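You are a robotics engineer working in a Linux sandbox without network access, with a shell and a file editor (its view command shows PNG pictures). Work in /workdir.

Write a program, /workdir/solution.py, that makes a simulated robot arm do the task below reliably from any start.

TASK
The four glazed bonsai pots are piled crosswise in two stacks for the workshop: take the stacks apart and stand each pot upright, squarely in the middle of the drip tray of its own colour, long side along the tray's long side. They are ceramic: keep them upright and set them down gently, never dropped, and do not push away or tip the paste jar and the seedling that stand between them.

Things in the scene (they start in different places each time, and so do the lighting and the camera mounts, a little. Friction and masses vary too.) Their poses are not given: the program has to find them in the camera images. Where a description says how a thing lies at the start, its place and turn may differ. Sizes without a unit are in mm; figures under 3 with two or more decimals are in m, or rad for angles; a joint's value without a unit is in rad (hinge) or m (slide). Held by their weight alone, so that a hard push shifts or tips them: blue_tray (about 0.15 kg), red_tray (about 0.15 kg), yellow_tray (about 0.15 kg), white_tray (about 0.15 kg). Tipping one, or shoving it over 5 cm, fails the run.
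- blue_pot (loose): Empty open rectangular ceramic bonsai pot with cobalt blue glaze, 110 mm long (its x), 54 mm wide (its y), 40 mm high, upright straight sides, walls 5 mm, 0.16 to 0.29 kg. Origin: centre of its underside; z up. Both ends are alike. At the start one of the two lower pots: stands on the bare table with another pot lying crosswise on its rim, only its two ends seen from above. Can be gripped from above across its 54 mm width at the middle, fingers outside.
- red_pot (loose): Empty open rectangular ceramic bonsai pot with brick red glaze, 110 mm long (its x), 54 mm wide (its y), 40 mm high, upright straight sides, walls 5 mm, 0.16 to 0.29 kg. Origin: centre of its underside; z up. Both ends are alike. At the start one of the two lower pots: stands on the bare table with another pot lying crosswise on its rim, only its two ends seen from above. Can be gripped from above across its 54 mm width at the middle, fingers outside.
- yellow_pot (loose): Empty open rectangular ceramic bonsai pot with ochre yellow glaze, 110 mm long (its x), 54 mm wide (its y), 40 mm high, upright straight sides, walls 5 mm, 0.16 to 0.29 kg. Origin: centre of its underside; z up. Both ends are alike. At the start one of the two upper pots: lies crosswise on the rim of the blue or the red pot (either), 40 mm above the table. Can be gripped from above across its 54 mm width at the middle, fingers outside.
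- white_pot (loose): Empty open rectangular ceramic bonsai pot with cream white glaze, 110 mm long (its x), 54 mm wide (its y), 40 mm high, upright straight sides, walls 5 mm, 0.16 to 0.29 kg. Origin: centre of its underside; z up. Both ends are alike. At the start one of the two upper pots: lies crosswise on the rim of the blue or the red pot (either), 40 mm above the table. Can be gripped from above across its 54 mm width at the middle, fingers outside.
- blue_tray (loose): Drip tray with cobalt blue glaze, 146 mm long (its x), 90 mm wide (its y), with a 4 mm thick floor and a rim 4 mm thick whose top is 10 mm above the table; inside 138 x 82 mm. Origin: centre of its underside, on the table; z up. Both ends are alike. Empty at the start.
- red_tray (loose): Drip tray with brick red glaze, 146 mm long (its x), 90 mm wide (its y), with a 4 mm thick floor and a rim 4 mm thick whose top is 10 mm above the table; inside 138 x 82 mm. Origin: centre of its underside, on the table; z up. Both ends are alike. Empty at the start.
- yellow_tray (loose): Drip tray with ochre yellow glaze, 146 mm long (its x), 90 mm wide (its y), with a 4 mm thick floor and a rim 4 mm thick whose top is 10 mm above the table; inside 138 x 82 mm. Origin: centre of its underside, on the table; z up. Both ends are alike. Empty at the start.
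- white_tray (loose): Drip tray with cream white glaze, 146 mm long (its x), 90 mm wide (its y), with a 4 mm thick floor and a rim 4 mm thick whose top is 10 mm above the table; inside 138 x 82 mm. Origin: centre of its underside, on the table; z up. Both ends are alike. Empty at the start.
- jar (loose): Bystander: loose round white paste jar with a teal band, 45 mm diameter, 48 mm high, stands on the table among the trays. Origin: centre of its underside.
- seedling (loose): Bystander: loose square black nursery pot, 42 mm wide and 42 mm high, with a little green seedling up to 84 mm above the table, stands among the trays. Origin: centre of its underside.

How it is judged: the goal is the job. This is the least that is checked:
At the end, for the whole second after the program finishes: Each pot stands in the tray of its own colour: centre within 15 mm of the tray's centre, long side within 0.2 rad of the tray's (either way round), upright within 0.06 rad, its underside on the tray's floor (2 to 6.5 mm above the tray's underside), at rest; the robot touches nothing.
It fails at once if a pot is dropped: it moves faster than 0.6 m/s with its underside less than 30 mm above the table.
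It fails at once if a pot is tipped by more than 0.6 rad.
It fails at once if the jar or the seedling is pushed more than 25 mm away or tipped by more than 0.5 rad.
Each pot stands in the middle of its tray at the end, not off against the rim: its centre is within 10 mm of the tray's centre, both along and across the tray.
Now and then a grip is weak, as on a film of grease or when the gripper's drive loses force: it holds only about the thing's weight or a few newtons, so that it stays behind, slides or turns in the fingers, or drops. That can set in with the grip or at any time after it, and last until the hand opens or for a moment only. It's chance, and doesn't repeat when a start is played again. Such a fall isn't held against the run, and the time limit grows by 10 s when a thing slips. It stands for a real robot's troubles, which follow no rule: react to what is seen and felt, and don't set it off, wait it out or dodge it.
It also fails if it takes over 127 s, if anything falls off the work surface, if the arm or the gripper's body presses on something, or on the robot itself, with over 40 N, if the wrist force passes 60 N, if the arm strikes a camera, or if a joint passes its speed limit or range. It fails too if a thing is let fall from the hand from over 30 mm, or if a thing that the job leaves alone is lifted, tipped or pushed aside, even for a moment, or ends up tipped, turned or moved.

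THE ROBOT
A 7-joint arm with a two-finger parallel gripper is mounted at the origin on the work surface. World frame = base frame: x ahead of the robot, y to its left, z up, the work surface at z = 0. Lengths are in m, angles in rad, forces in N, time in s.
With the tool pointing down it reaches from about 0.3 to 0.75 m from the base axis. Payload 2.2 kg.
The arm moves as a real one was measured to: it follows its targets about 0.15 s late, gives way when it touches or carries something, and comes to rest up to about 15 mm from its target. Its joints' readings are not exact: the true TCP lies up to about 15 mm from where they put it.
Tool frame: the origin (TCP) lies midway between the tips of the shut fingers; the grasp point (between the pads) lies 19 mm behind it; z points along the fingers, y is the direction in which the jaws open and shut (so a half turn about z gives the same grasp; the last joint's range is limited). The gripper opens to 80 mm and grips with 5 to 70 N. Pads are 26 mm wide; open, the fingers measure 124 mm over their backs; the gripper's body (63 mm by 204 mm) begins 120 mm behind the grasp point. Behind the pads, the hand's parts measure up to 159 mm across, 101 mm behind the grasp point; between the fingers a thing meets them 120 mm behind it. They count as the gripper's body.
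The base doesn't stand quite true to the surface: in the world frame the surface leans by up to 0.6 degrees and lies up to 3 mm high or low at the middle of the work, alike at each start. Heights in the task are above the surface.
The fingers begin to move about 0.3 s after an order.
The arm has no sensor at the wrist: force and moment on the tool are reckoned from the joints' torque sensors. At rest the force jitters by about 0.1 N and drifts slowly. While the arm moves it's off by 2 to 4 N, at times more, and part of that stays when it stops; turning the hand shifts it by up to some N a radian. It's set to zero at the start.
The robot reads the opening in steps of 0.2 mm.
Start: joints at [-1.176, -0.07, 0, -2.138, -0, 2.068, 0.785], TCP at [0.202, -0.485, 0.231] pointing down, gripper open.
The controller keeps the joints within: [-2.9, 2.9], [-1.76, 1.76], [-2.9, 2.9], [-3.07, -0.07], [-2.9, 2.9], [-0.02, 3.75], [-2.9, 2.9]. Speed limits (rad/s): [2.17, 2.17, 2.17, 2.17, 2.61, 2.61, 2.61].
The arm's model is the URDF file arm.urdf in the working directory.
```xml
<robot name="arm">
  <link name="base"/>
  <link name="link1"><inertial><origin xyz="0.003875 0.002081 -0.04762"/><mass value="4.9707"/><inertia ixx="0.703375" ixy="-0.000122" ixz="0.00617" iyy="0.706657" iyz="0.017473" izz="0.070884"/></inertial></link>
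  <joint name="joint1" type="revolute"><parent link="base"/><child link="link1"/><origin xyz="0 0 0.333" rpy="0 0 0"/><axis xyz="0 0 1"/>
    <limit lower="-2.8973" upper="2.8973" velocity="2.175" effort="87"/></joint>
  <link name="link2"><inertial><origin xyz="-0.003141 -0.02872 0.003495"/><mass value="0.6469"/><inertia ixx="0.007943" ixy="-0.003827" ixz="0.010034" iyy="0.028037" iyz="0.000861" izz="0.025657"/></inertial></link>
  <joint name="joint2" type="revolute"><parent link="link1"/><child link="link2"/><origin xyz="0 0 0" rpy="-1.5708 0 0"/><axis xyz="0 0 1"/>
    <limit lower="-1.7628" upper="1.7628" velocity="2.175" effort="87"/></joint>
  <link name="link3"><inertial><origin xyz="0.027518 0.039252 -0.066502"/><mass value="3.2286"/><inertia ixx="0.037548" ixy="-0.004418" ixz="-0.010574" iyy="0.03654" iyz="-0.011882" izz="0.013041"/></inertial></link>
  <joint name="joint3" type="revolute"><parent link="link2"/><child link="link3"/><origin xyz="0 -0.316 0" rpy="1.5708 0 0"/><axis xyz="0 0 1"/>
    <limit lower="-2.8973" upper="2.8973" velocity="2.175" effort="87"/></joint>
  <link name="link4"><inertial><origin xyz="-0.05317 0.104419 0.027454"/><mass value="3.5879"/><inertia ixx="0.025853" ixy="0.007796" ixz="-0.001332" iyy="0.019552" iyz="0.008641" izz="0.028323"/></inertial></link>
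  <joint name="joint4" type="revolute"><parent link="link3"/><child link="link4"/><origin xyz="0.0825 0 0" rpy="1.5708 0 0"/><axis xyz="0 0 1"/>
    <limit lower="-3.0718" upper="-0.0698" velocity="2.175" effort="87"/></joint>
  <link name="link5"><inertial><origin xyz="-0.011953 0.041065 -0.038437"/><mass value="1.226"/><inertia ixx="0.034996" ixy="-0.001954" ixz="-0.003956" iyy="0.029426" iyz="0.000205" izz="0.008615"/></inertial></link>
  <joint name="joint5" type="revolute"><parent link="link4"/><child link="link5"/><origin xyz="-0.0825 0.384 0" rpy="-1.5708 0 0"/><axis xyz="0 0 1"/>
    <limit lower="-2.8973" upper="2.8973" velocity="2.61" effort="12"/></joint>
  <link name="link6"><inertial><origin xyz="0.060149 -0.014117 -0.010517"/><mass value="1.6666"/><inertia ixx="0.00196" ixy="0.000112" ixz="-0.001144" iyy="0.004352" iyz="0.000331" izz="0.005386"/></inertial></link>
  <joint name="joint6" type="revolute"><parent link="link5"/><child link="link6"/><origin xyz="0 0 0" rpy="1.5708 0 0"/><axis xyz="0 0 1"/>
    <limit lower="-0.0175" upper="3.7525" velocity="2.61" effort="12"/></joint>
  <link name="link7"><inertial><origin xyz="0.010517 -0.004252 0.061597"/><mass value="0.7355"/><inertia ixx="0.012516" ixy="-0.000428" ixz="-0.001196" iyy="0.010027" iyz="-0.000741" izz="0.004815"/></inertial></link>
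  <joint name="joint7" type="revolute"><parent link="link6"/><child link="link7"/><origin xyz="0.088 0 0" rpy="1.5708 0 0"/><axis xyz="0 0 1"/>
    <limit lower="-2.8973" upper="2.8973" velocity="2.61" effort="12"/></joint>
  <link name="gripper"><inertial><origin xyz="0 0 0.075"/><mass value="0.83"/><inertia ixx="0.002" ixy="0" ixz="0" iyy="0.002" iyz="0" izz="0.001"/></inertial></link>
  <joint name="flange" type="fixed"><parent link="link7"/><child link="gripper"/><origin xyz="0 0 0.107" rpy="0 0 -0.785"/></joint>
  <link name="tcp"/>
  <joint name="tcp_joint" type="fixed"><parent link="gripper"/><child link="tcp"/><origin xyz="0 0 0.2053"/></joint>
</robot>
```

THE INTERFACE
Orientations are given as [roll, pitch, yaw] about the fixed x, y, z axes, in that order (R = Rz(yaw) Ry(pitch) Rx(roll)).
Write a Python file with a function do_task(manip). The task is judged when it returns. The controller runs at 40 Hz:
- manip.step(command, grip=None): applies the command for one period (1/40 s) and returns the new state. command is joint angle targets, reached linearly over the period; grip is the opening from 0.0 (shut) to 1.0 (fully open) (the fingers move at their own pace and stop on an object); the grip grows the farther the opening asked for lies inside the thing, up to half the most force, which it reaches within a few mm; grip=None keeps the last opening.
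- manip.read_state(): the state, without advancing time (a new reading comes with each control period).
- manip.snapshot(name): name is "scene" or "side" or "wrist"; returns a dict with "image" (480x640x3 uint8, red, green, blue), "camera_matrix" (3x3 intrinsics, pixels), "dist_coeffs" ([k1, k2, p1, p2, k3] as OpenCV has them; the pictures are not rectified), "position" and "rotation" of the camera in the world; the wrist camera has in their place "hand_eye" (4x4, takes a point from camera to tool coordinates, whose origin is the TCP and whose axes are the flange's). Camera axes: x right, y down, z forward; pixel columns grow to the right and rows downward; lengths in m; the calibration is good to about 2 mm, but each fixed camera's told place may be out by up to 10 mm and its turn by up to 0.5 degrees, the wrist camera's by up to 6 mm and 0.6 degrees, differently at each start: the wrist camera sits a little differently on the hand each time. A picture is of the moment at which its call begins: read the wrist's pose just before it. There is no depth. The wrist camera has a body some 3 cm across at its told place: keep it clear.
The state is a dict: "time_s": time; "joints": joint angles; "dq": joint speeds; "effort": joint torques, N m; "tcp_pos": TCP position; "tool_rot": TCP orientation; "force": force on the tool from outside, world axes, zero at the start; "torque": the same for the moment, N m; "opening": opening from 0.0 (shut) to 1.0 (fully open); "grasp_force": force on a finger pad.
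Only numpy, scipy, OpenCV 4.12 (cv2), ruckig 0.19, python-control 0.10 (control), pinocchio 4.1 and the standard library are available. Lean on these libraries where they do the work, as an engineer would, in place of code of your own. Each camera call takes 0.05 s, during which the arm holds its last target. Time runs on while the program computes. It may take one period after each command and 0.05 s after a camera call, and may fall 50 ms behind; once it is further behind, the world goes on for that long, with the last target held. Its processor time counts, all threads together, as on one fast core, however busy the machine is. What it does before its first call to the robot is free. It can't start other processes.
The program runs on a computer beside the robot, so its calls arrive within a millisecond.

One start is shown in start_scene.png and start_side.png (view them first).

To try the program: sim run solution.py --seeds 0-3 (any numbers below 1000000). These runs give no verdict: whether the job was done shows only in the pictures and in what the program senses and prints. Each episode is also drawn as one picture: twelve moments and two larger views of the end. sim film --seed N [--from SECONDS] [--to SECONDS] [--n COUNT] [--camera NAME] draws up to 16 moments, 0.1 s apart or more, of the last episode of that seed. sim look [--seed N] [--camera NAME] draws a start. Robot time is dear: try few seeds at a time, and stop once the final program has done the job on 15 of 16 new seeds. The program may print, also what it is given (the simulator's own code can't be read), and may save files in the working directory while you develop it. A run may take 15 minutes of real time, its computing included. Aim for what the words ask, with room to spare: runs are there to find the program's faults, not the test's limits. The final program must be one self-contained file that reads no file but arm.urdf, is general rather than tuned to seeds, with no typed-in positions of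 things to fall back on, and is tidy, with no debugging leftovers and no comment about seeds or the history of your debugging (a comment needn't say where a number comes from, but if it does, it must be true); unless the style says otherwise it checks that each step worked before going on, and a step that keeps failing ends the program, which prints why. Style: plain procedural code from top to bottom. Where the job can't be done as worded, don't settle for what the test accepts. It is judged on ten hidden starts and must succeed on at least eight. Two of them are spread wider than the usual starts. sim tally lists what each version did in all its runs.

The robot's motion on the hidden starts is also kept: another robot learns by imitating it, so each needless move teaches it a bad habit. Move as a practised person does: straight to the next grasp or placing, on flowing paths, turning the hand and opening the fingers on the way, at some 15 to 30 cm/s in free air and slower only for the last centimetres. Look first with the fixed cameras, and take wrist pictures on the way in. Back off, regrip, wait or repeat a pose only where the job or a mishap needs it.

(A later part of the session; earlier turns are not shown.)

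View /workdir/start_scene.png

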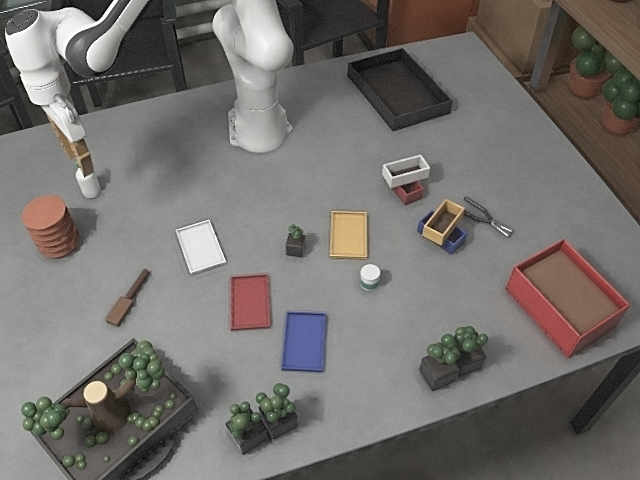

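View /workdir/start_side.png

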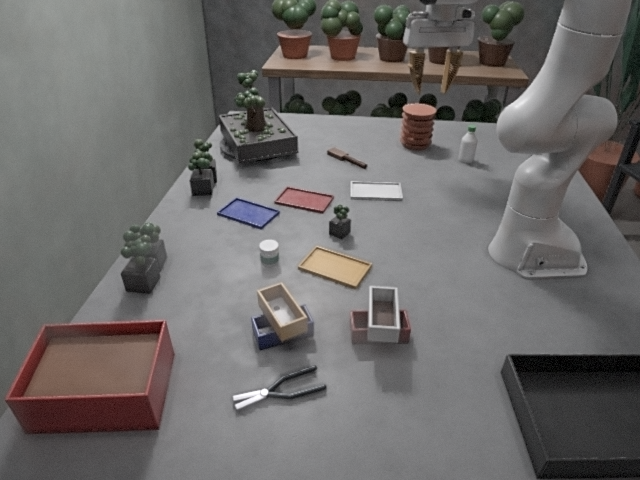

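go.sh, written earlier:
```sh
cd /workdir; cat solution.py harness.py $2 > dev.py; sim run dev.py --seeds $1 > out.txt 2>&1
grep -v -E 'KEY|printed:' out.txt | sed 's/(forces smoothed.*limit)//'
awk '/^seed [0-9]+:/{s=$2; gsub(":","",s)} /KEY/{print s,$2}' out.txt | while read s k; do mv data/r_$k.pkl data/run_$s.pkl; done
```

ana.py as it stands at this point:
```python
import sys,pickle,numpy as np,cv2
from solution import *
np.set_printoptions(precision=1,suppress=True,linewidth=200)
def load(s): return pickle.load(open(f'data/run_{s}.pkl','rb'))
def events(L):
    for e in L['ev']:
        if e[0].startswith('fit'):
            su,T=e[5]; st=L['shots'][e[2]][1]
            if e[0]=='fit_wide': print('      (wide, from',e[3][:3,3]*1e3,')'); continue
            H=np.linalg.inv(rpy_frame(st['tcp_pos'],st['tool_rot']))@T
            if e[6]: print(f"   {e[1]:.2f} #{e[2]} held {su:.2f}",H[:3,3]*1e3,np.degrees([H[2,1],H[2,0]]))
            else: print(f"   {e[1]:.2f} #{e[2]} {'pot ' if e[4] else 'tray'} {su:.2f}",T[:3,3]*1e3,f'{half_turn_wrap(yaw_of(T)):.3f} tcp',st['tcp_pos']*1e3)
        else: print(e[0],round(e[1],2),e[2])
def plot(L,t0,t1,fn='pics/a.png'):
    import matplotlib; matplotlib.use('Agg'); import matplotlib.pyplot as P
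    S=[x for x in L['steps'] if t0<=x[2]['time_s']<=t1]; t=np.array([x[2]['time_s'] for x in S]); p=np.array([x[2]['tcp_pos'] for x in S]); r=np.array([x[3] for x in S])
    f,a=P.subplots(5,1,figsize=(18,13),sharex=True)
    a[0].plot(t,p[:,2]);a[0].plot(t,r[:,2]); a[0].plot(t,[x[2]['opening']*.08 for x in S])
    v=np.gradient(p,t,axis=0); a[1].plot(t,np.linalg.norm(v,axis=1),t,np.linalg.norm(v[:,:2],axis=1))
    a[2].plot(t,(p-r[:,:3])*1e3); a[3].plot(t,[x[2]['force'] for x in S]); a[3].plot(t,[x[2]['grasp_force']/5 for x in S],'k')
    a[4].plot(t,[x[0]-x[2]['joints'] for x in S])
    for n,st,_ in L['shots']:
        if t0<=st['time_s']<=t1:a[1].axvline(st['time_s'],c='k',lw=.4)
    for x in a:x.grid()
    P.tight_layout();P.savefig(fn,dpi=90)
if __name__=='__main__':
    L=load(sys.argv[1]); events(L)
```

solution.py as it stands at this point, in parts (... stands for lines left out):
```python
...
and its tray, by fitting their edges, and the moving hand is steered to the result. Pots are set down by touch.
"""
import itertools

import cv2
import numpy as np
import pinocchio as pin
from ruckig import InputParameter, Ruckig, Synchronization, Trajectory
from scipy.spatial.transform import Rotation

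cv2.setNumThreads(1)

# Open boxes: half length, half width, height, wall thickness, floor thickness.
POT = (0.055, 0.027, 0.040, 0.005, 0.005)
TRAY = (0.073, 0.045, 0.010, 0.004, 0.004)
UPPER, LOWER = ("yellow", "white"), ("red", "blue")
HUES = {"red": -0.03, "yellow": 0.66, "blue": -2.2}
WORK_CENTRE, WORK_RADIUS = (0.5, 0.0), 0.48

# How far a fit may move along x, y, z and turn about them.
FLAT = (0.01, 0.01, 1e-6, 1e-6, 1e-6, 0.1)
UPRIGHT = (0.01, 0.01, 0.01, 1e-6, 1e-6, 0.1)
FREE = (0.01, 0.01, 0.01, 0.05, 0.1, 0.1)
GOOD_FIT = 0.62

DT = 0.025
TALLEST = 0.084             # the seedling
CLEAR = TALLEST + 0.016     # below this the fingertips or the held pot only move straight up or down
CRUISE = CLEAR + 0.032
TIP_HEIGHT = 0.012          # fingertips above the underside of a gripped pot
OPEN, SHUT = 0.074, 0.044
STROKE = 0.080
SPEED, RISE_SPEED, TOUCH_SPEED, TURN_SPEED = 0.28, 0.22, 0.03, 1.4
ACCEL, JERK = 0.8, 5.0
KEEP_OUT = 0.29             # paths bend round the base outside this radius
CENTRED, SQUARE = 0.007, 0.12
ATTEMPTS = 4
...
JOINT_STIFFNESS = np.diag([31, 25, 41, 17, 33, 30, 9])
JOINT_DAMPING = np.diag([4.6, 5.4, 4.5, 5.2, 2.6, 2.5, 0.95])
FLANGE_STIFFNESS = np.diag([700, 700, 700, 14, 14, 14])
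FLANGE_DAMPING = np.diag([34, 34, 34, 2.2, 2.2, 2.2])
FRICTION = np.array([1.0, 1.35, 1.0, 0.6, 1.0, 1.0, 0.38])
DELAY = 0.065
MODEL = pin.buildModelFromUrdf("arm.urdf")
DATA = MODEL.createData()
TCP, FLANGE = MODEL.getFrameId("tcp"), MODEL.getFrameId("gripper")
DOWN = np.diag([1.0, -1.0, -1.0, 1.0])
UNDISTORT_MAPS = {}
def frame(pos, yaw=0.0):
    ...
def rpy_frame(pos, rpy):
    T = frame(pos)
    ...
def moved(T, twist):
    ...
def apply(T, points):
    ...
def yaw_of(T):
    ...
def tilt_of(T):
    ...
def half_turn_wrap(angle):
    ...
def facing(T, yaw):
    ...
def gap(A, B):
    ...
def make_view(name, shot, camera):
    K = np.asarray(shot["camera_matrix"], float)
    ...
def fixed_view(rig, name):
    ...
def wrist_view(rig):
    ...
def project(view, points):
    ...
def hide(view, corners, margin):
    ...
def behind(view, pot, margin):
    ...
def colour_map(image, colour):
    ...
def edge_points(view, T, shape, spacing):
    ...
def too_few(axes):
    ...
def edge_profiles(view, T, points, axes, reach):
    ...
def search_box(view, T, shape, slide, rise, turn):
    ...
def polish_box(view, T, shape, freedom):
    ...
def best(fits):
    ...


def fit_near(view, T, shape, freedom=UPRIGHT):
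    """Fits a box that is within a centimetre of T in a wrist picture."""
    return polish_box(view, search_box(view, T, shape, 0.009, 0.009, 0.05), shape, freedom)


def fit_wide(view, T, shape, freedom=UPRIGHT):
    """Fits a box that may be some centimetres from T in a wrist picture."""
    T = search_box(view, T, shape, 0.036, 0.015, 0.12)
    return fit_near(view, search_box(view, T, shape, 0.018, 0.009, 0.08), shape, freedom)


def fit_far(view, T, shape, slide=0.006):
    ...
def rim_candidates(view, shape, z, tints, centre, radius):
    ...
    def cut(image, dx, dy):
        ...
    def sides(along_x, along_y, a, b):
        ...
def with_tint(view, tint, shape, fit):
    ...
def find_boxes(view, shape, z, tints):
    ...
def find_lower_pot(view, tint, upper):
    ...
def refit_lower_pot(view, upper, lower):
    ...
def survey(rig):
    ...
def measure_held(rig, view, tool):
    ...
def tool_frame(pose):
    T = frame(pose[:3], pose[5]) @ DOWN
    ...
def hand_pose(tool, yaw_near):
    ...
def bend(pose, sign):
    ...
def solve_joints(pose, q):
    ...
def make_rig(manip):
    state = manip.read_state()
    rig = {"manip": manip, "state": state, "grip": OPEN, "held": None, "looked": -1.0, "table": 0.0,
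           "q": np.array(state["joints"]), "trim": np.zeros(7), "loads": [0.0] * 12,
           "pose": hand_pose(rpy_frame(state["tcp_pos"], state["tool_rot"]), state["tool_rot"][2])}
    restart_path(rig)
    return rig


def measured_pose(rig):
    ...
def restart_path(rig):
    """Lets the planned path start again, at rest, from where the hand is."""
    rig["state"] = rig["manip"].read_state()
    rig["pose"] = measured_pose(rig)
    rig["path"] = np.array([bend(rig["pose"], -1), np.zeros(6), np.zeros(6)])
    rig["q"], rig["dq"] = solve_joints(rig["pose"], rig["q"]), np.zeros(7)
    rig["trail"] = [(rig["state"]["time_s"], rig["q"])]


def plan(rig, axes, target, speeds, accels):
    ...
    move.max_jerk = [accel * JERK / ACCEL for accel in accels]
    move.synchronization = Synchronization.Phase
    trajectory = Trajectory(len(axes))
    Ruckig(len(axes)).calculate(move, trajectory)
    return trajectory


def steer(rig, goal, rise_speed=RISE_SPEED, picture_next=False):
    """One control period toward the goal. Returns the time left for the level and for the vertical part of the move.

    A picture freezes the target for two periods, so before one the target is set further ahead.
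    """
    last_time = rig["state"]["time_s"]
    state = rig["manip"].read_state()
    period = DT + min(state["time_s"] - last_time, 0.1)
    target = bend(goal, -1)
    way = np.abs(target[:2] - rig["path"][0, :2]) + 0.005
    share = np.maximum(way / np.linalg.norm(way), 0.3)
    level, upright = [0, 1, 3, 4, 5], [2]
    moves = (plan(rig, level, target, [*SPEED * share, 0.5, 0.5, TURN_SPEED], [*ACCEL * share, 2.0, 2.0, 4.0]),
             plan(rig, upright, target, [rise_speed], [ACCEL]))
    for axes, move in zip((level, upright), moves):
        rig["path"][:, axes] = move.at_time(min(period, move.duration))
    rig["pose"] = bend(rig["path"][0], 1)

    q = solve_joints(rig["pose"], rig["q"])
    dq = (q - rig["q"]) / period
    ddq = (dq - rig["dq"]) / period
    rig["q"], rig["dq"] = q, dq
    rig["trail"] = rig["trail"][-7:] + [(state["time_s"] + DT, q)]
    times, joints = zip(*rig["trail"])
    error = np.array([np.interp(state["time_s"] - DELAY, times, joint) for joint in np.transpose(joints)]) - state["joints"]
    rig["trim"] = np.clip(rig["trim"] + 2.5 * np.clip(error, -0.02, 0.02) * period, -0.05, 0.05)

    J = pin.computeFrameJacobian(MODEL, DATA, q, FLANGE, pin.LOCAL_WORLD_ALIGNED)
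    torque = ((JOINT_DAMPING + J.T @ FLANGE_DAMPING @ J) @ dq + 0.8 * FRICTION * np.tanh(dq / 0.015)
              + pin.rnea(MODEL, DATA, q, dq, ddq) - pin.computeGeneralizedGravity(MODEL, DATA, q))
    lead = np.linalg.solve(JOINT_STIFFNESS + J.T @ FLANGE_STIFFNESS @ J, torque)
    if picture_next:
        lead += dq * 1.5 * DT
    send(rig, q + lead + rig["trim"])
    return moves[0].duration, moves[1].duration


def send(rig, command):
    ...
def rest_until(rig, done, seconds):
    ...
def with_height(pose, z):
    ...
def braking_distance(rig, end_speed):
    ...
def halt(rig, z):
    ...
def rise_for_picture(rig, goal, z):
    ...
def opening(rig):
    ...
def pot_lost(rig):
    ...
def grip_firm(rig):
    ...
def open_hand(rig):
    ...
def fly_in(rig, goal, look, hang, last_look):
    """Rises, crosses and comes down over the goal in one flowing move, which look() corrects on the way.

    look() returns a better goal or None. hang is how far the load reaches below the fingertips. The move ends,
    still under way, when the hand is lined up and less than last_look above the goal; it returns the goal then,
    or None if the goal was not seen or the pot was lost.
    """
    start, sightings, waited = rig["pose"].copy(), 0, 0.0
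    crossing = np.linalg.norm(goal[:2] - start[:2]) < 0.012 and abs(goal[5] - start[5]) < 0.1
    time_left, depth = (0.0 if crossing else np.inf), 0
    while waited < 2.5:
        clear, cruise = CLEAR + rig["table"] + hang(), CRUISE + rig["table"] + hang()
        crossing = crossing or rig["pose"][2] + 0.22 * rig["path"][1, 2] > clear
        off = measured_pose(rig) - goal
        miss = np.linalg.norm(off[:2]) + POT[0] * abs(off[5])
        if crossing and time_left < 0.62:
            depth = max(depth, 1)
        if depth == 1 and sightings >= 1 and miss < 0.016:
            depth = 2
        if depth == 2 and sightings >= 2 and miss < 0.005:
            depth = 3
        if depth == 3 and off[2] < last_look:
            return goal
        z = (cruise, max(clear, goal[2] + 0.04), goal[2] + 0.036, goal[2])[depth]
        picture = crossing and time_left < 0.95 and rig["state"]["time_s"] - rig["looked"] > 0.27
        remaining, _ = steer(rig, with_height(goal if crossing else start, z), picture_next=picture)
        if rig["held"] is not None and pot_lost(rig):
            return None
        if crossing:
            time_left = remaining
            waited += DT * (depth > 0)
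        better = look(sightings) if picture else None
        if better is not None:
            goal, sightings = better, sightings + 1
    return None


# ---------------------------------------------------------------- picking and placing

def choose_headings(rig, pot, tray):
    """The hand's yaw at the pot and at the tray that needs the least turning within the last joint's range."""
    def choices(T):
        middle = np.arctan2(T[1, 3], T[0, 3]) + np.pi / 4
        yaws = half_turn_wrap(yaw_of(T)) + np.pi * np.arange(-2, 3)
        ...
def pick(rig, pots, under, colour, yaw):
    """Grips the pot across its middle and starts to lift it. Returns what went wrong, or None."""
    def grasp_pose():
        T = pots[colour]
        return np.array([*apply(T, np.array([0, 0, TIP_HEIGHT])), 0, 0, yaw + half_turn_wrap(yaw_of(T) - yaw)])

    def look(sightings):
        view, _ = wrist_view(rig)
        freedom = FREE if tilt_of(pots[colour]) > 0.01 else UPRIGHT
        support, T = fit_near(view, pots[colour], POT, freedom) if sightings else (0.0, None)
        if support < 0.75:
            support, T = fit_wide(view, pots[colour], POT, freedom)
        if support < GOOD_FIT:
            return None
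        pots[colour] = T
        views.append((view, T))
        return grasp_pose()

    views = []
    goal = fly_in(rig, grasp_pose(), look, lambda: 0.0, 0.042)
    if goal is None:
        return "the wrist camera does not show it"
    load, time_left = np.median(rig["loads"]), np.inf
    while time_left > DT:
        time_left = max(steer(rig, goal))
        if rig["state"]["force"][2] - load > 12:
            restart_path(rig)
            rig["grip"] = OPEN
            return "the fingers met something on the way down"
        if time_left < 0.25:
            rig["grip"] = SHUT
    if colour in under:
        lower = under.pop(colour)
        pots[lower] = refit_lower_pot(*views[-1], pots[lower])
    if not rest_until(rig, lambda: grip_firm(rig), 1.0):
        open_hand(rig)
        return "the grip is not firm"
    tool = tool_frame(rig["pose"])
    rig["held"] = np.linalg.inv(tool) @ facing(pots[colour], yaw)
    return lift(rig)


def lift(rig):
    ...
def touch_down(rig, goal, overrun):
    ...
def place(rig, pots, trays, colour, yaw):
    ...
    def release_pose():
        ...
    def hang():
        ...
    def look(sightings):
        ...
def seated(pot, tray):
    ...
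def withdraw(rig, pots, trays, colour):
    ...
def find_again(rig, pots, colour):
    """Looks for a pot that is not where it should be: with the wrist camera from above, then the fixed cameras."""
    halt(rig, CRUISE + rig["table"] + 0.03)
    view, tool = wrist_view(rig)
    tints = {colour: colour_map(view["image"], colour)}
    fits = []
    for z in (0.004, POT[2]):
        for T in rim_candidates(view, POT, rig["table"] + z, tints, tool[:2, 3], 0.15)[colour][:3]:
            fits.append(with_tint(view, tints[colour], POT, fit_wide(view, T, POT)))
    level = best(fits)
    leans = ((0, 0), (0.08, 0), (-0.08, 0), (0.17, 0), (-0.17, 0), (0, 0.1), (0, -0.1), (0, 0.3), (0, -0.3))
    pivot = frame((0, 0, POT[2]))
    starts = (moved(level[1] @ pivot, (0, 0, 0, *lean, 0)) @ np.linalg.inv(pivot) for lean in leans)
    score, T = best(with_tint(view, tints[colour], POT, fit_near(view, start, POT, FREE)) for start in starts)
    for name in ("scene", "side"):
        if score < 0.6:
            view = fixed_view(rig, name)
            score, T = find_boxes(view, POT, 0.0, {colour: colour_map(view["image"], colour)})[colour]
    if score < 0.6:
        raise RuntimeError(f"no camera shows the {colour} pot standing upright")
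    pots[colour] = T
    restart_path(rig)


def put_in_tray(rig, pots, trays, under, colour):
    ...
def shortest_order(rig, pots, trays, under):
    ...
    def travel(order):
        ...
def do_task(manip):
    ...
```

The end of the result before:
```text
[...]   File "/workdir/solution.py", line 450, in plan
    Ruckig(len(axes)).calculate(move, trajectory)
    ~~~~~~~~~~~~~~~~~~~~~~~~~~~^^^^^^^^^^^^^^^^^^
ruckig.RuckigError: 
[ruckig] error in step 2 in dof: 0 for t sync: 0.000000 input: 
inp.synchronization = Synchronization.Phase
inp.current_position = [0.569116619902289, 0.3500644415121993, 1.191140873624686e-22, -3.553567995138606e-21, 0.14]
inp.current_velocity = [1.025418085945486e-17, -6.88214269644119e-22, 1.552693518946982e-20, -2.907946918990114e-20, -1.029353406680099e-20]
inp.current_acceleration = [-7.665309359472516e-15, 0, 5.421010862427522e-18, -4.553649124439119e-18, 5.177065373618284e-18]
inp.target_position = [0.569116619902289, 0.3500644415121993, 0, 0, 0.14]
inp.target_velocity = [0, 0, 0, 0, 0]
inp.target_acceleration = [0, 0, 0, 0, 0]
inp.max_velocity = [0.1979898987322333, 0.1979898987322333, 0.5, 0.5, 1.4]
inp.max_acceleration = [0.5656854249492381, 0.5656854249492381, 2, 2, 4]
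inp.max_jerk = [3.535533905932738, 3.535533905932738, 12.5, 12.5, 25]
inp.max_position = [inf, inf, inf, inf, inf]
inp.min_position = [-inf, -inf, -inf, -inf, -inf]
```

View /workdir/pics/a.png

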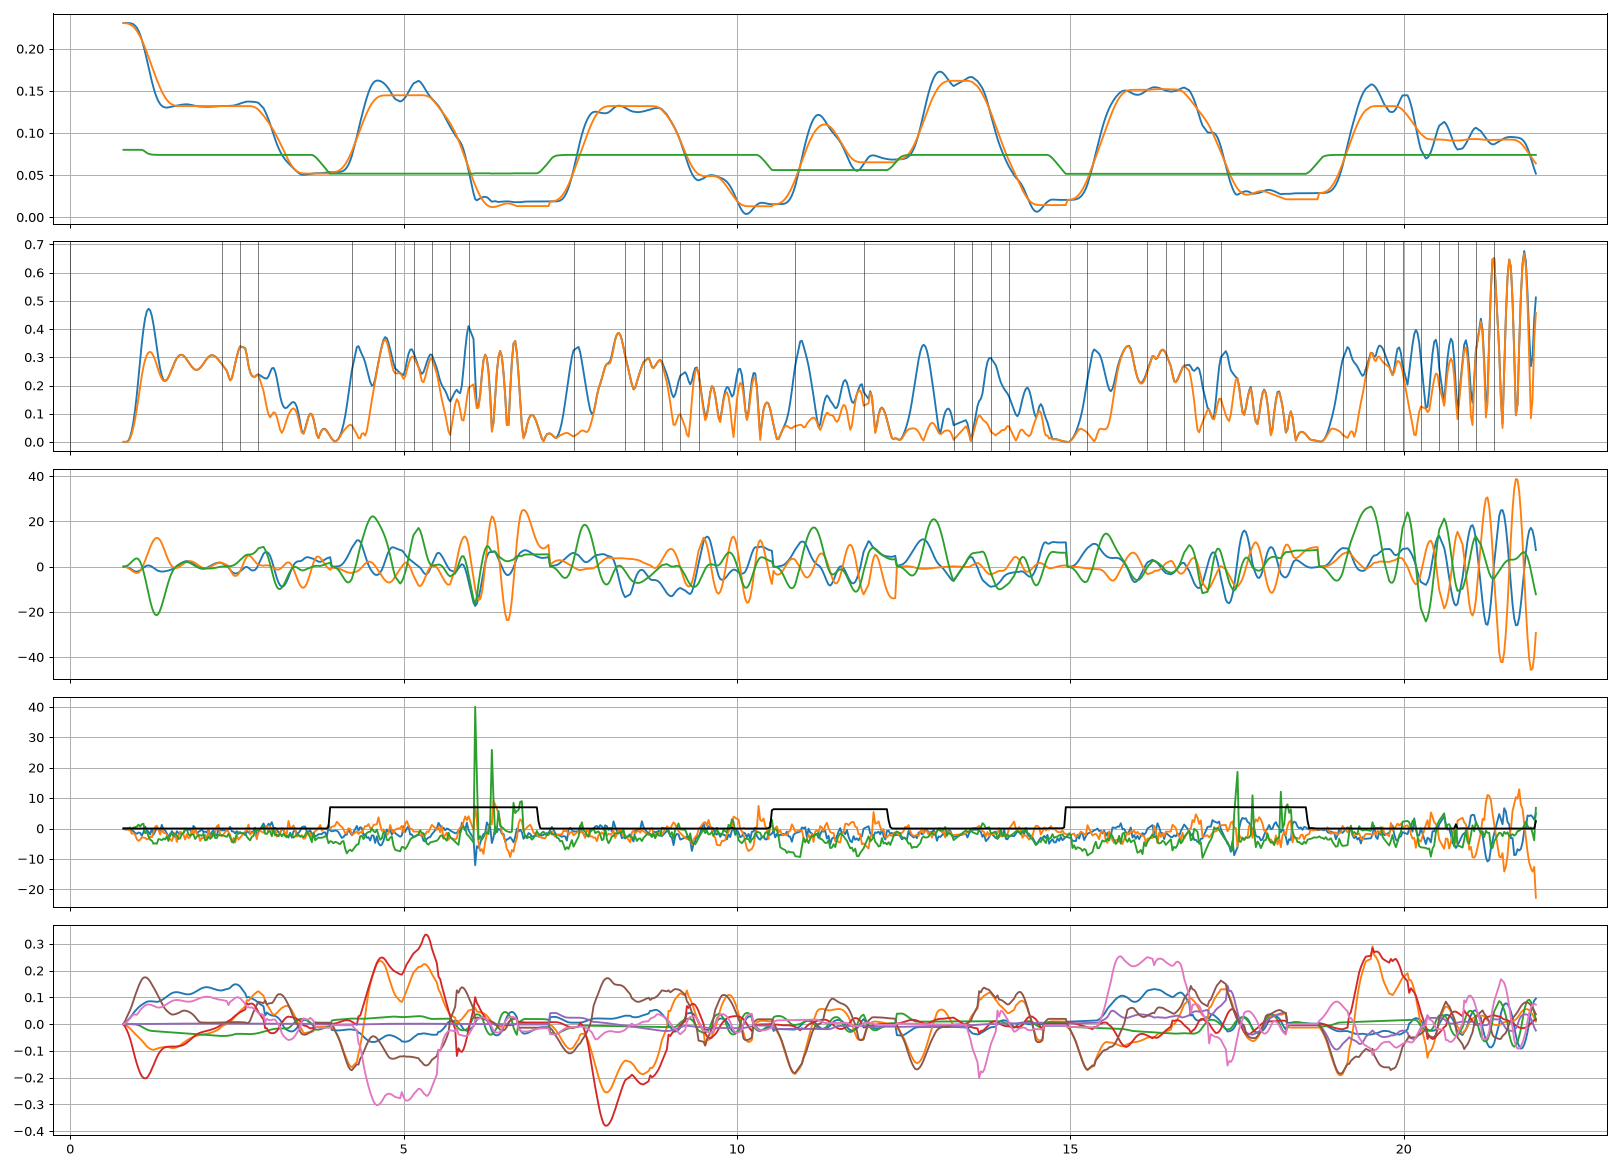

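```bash
cd /workdir; python - <<'E'
s=open('solution.py').read()
def R(a,b):
    global s
    assert s.count(a)>=1,a
    s=s.replace(a,b)
a=s.index('def plan('); b=s.index('def steer(')
s=s[:a]+'''def advance(rig, axes, target, speeds, accels, period):
    """Moves some of the path's coordinates on along a jerk-limited move to the target. Returns the time left."""
    wish, trajectory, time = rig["moves"].get(axes, (None, None, 0.0))
    if wish != (*target[axes,], speeds[-1]):
        wish, trajectory, time = (*target[axes,], speeds[-1]), Trajectory(len(axes)), 0.0
        move = InputParameter(len(axes))
        move.current_position, move.current_velocity, move.current_acceleration = rig["path"][:, axes].round(7).tolist()
        move.target_position = target[axes,].round(7).tolist()
        move.max_velocity, move.max_acceleration = speeds, accels
        move.max_jerk = [accel * JERK / ACCEL for accel in accels]
        move.synchronization = Synchronization.Phase
        try:
            Ruckig(len(axes)).calculate(move, trajectory)
        except RuckigError:
            move.synchronization = Synchronization.No
            Ruckig(len(axes)).calculate(move, trajectory)
    time = min(time + period, trajectory.duration)
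    rig["path"][:, axes] = trajectory.at_time(time)
    rig["moves"][axes] = wish, trajectory, time
    return trajectory.duration - time


'''+s[b:]
a=s.index('    level, upright = '); b=s.index('    rig["pose"] = bend(rig["path"][0], 1)')
s=s[:a]+'''    level_time = advance(rig, (0, 1, 3, 4, 5), target, [*SPEED * share, 0.5, 0.5, TURN_SPEED],
                         [ACCEL, ACCEL, 2.0, 2.0, 4.0], period)
    vertical_time = advance(rig, (2,), target, [rise_speed], [ACCEL], period)
'''+s[b:]
R('moves[0].duration, moves[1].duration','level_time, vertical_time')
R('''    rig["trail"] = [(rig["state"]["time_s"], rig["q"])]''','''    rig["moves"], rig["trail"] = {}, [(rig["state"]["time_s"], rig["q"])]''')
R('Ruckig, Sync','Ruckig, RuckigError, Sync')
open('solution.py','w').write(s)
s=open('ana.py').read()
R("(p-r[:,:3])*1e3","(p-np.array([np.interp(t-DELAY,t,c) for c in r.T[:3]]).T)*1e3")
open('ana.py','w').write(s)
E
python off.py
```

View /workdir/pics/a.png

```text
19.5 [[0, -2, -1, -1, -3, -2], [0, 1, 2, 0, -6, -7], [3, -1, -1, 1, -4, 0], [3, 1, 0, 5, -7, 6], [-1, -1, -2, 0, -2, 2], [2, -1, 2, -2, -8, 1]]
19.5 [[0, -2, -1, -1, -2, -3], [0, 1, 2, 1, -6, -6], [2, -1, 0, 0, -4, 0], [3, 1, 0, 4, -6, 5], [0, 0, -2, 1, -3, 2], [2, 0, 2, -2, -8, 2]]
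19.5 [[0, -1, -2, -1, -1, -7], [1, 0, 1, 0, -6, -4], [3, -1, -2, 1, -2, -2], [2, 1, -1, 3, -5, 1], [1, 0, -3, 1, -4, 5], [2, 0, 1, -1, -6, 4]]
19.5 [[0, -1, -3, -1, -1, -6], [2, 0, -1, 1, -7, -2], [3, -1, -5, 0, -2, 0], [2, 2, -3, 6, -6, -5], [0, -1, -2, -1, -1, 8], [2, -1, -2, -3, -8, 5]]
19.6 [[1, -2, -1, -1, -1, 2], [0, 0, 2, -2, -6, -8], [1, 0, 0, 0, -7, 1], [2, 1, 0, 2, -3, 7], [0, -1, -2, 0, -4, 0], [2, -1, 2, -4, -6, 0]]
19.5 [[0, -1, -2, -1, -3, -3], [1, 1, 1, 1, -7, -6], [3, -1, -1, 1, -3, -2], [2, 1, -1, 4, -6, 0], [-1, 0, -2, 1, -4, 5], [2, 0, 1, -2, -9, 1]]
```

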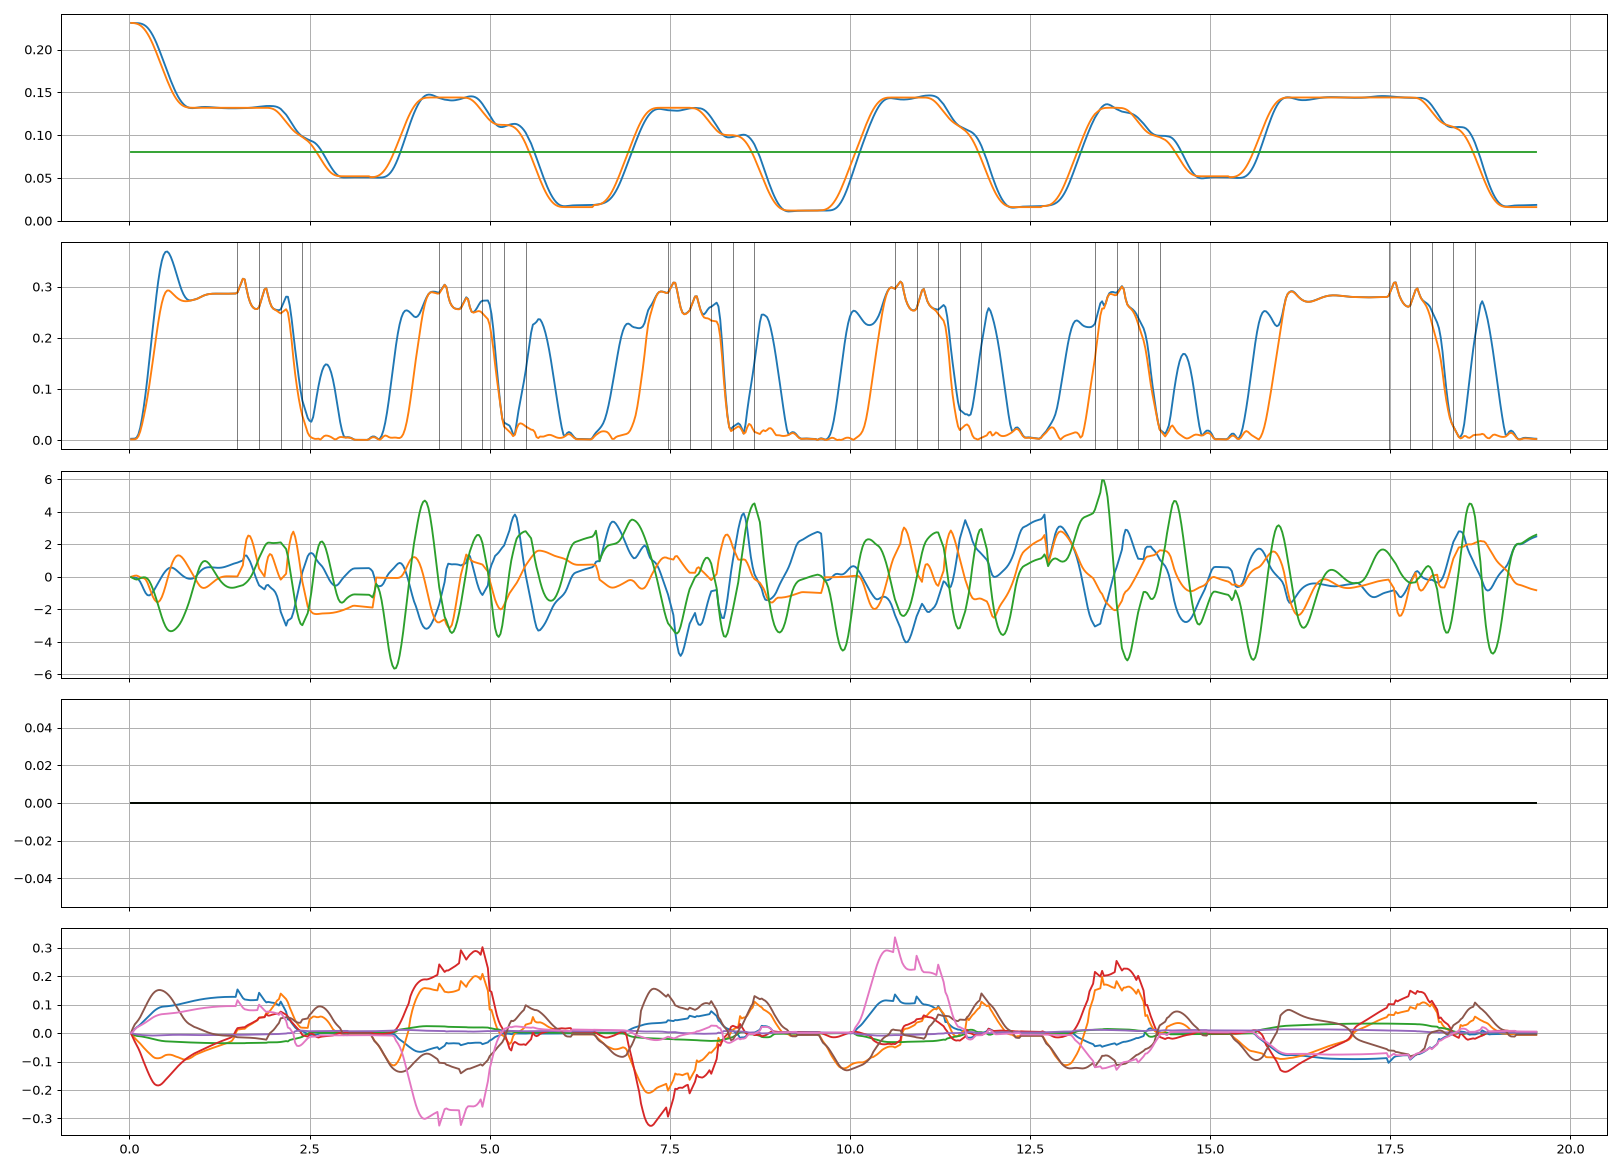

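```bash
cd /workdir; python - <<'E'
s=open('solution.py').read()
def R(a,b):
    global s
    assert s.count(a)>=1,a
    s=s.replace(a,b)
a=s.index('    start, sightings, waited'); b=s.index('# ---------------------------------------------------------------- picking')
s=s[:a]+'''    start, sightings, waited = rig["pose"].copy(), 0, 0.0
    crossing = np.linalg.norm(goal[:2] - start[:2]) < 0.012 and abs(goal[5] - start[5]) < 0.1
    arriving, time_left = False, np.inf
    while waited < 3.0:
        clear = CLEAR + rig["table"] + hang()
        crossing = crossing or rig["pose"][2] + 0.22 * rig["path"][1, 2] > clear
        arriving = arriving or time_left < 0.42
        off = rig["pose"] - goal
        lined_up = sightings >= 2 and np.linalg.norm(off[:2]) < 0.002 + 0.25 * max(off[2] - 0.03, 0) and rig["on_track"]
        if lined_up and off[2] < last_look:
            return goal
        if not arriving:
            z = clear + ARCH
        elif not sightings:
            z = max(clear, goal[2] + 0.05)
        else:
            z = goal[2] if lined_up else goal[2] + last_look - 0.004
        speed = RISE_SPEED / 3 if not arriving and rig["pose"][2] > z + 0.004 else RISE_SPEED
        picture = (arriving or time_left < 0.95) and rig["state"]["time_s"] - rig["looked"] > 0.27
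        remaining, _ = steer(rig, with_height(goal if crossing else start, z), speed, picture)
        if rig["held"] is not None and pot_lost(rig):
            return None
        time_left = remaining if crossing else np.inf
        waited += DT * arriving
        better = look(sightings) if picture else None
        if better is not None:
            goal, sightings = better, sightings + 1
    return None


'''+s[b:]
R('CRUISE = CLEAR + 0.032','ARCH = 0.032                # room above that for rounding the corners\nCRUISE = CLEAR + ARCH')
R('''    torque = ((JOINT''','''    rig["on_track"] = np.linalg.norm(pin.computeFrameJacobian(MODEL, DATA, q, TCP, pin.LOCAL)[:2] @ error) < 0.006
    torque = ((JOINT''')
R('"table": 0.0,','"table": 0.0, "on_track": True,')
R('FREE = (0.01, 0.01, 0.01, 0.05, 0.1, 0.1)','SWINGING = (0.01, 0.01, 0.01, 1e-6, 0.1, 0.1)')
R('''        freedom = FREE if tilt_of(pots[colour]) > 0.01 else UPRIGHT
''','')
R('POT, freedom) if sightings','POT) if sightings'); R('fit_wide(view, pots[colour], POT, freedom)','fit_wide(view, pots[colour], POT)')
R('''def fit_wide(view, T, shape, freedom=UPRIGHT)''','def fit_wide(view, T, shape)'); R('0.08), shape, freedom)','0.08), shape)')
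R('''fit_near(view, start, POT, FREE)) for start in starts)
''','''fit_near(view, start, POT)) for start in starts)
    if score < level[0] + 0.06:
        score, T = level
''')
R('leans = ((0, 0), ','leans = (')
R('FREE','SWINGING')
R('''    tool = tool_frame(rig["pose"])
    rig["held"] = np.linalg.inv(tool) @ facing(pots[colour], yaw)
''','''    held = np.linalg.inv(tool_frame(rig["pose"])) @ facing(pots[colour], yaw)
    rig["held"] = moved(frame((held[0, 3], 0, held[2, 3])) @ DOWN, (0, 0, 0, 0, np.arcsin(held[2, 0]), 0))
''')
open('solution.py','w').write(s)
E
sed -i 's/FREE/SWINGING/' harness.py; python off.py; bash go.sh 3;  python -c "
from ana import *; L=load(3); plot(L,0,40); events(L)"
```

View /workdir/pics/a.png

```text
18.5 [[2, -2, 0, -1, -3, -2], [0, 1, 2, 0, -4, -7], [4, 0, 0, 1, -4, 1], [3, 0, 1, 4, -6, 2], [0, 0, 1, 1, -4, 2], [1, 0, 2, -1, -5, 0]]
18.4 [[2, -2, 0, -1, -3, -4], [0, 1, 2, 1, -4, -5], [2, -1, 1, 1, -3, 1], [2, 0, 1, 3, -5, 1], [0, 0, 1, 3, -5, 3], [1, 0, 2, -1, -4, 1]]
18.5 [[2, -1, -1, -1, -1, -7], [2, 0, 2, -1, -5, -3], [3, 0, -1, 1, -4, 4], [2, 0, 0, 2, -5, -1], [3, 1, -1, 3, -7, 6], [2, 0, 1, 0, -4, 2]]
18.5 [[2, -1, -4, -1, 2, -8], [4, 0, 1, 1, -7, 5], [4, -1, -2, 0, -8, 1], [2, 2, -2, 6, -7, -4], [3, 2, 0, 2, -3, 11], [2, -1, -1, -2, -4, 5]]
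18.4 [[3, -2, 1, -1, -3, 0], [0, 1, 3, -1, -5, -7], [3, -1, 1, 0, -5, 1], [3, 1, 2, 3, -5, 4], [0, 0, 1, 2, -6, 1], [1, -1, 3, -2, -4, -2]]
18.5 [[2, -2, -1, -1, -2, -3], [0, 1, 1, 2, -5, -4], [3, 0, -2, 1, -3, 0], [3, 1, 0, 3, -6, 2], [1, 1, 0, 3, -7, 5], [1, 0, 1, -1, -5, 2]]
seed 3: stopped at 52.45 s: the program stopped with an error, or used up its computing time (52.45 s, 1.27 s of it while the program computed)
  peaks : {'wrist_N': 25.05, 'joint_speed': 0.67}
    Traceback (most recent call last):
      File "/workdir/dev.py", line 822, in do_task
    OSError: [Errno 27] File too large
    red pot: it does not stand in the middle of its tray
    yellow pot: it does not stand in the middle of its tray
    yellow pot: it does not stand in the middle of its tray
    yellow pot: it does not stand in the middle of its tray
    all four pots stand in their trays
seed 3 drawn, picture: /workdir/pics/film_29_3.png
1 run
mv: cannot stat 'data/r__pk.dump(_L,open(f'\''/workdir/data/r_{k}.pkl'\'','\''wb'\'')).pkl': No such file or directory
Traceback (most recent call last):
  File "<string>", line 2, in <module>
    from ana import *; L=load(3); plot(L,0,40); events(L)
                         ~~~~^^^
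  File "/workdir/ana.py", line 4, in load
    def load(s): return pickle.load(open(f'data/run_{s}.pkl','rb'))
                        ~~~~~~~~~~~^^^^^^^^^^^^^^^^^^^^^^^^^^^^^^^^
_pickle.UnpicklingError: pickle data was truncated
```

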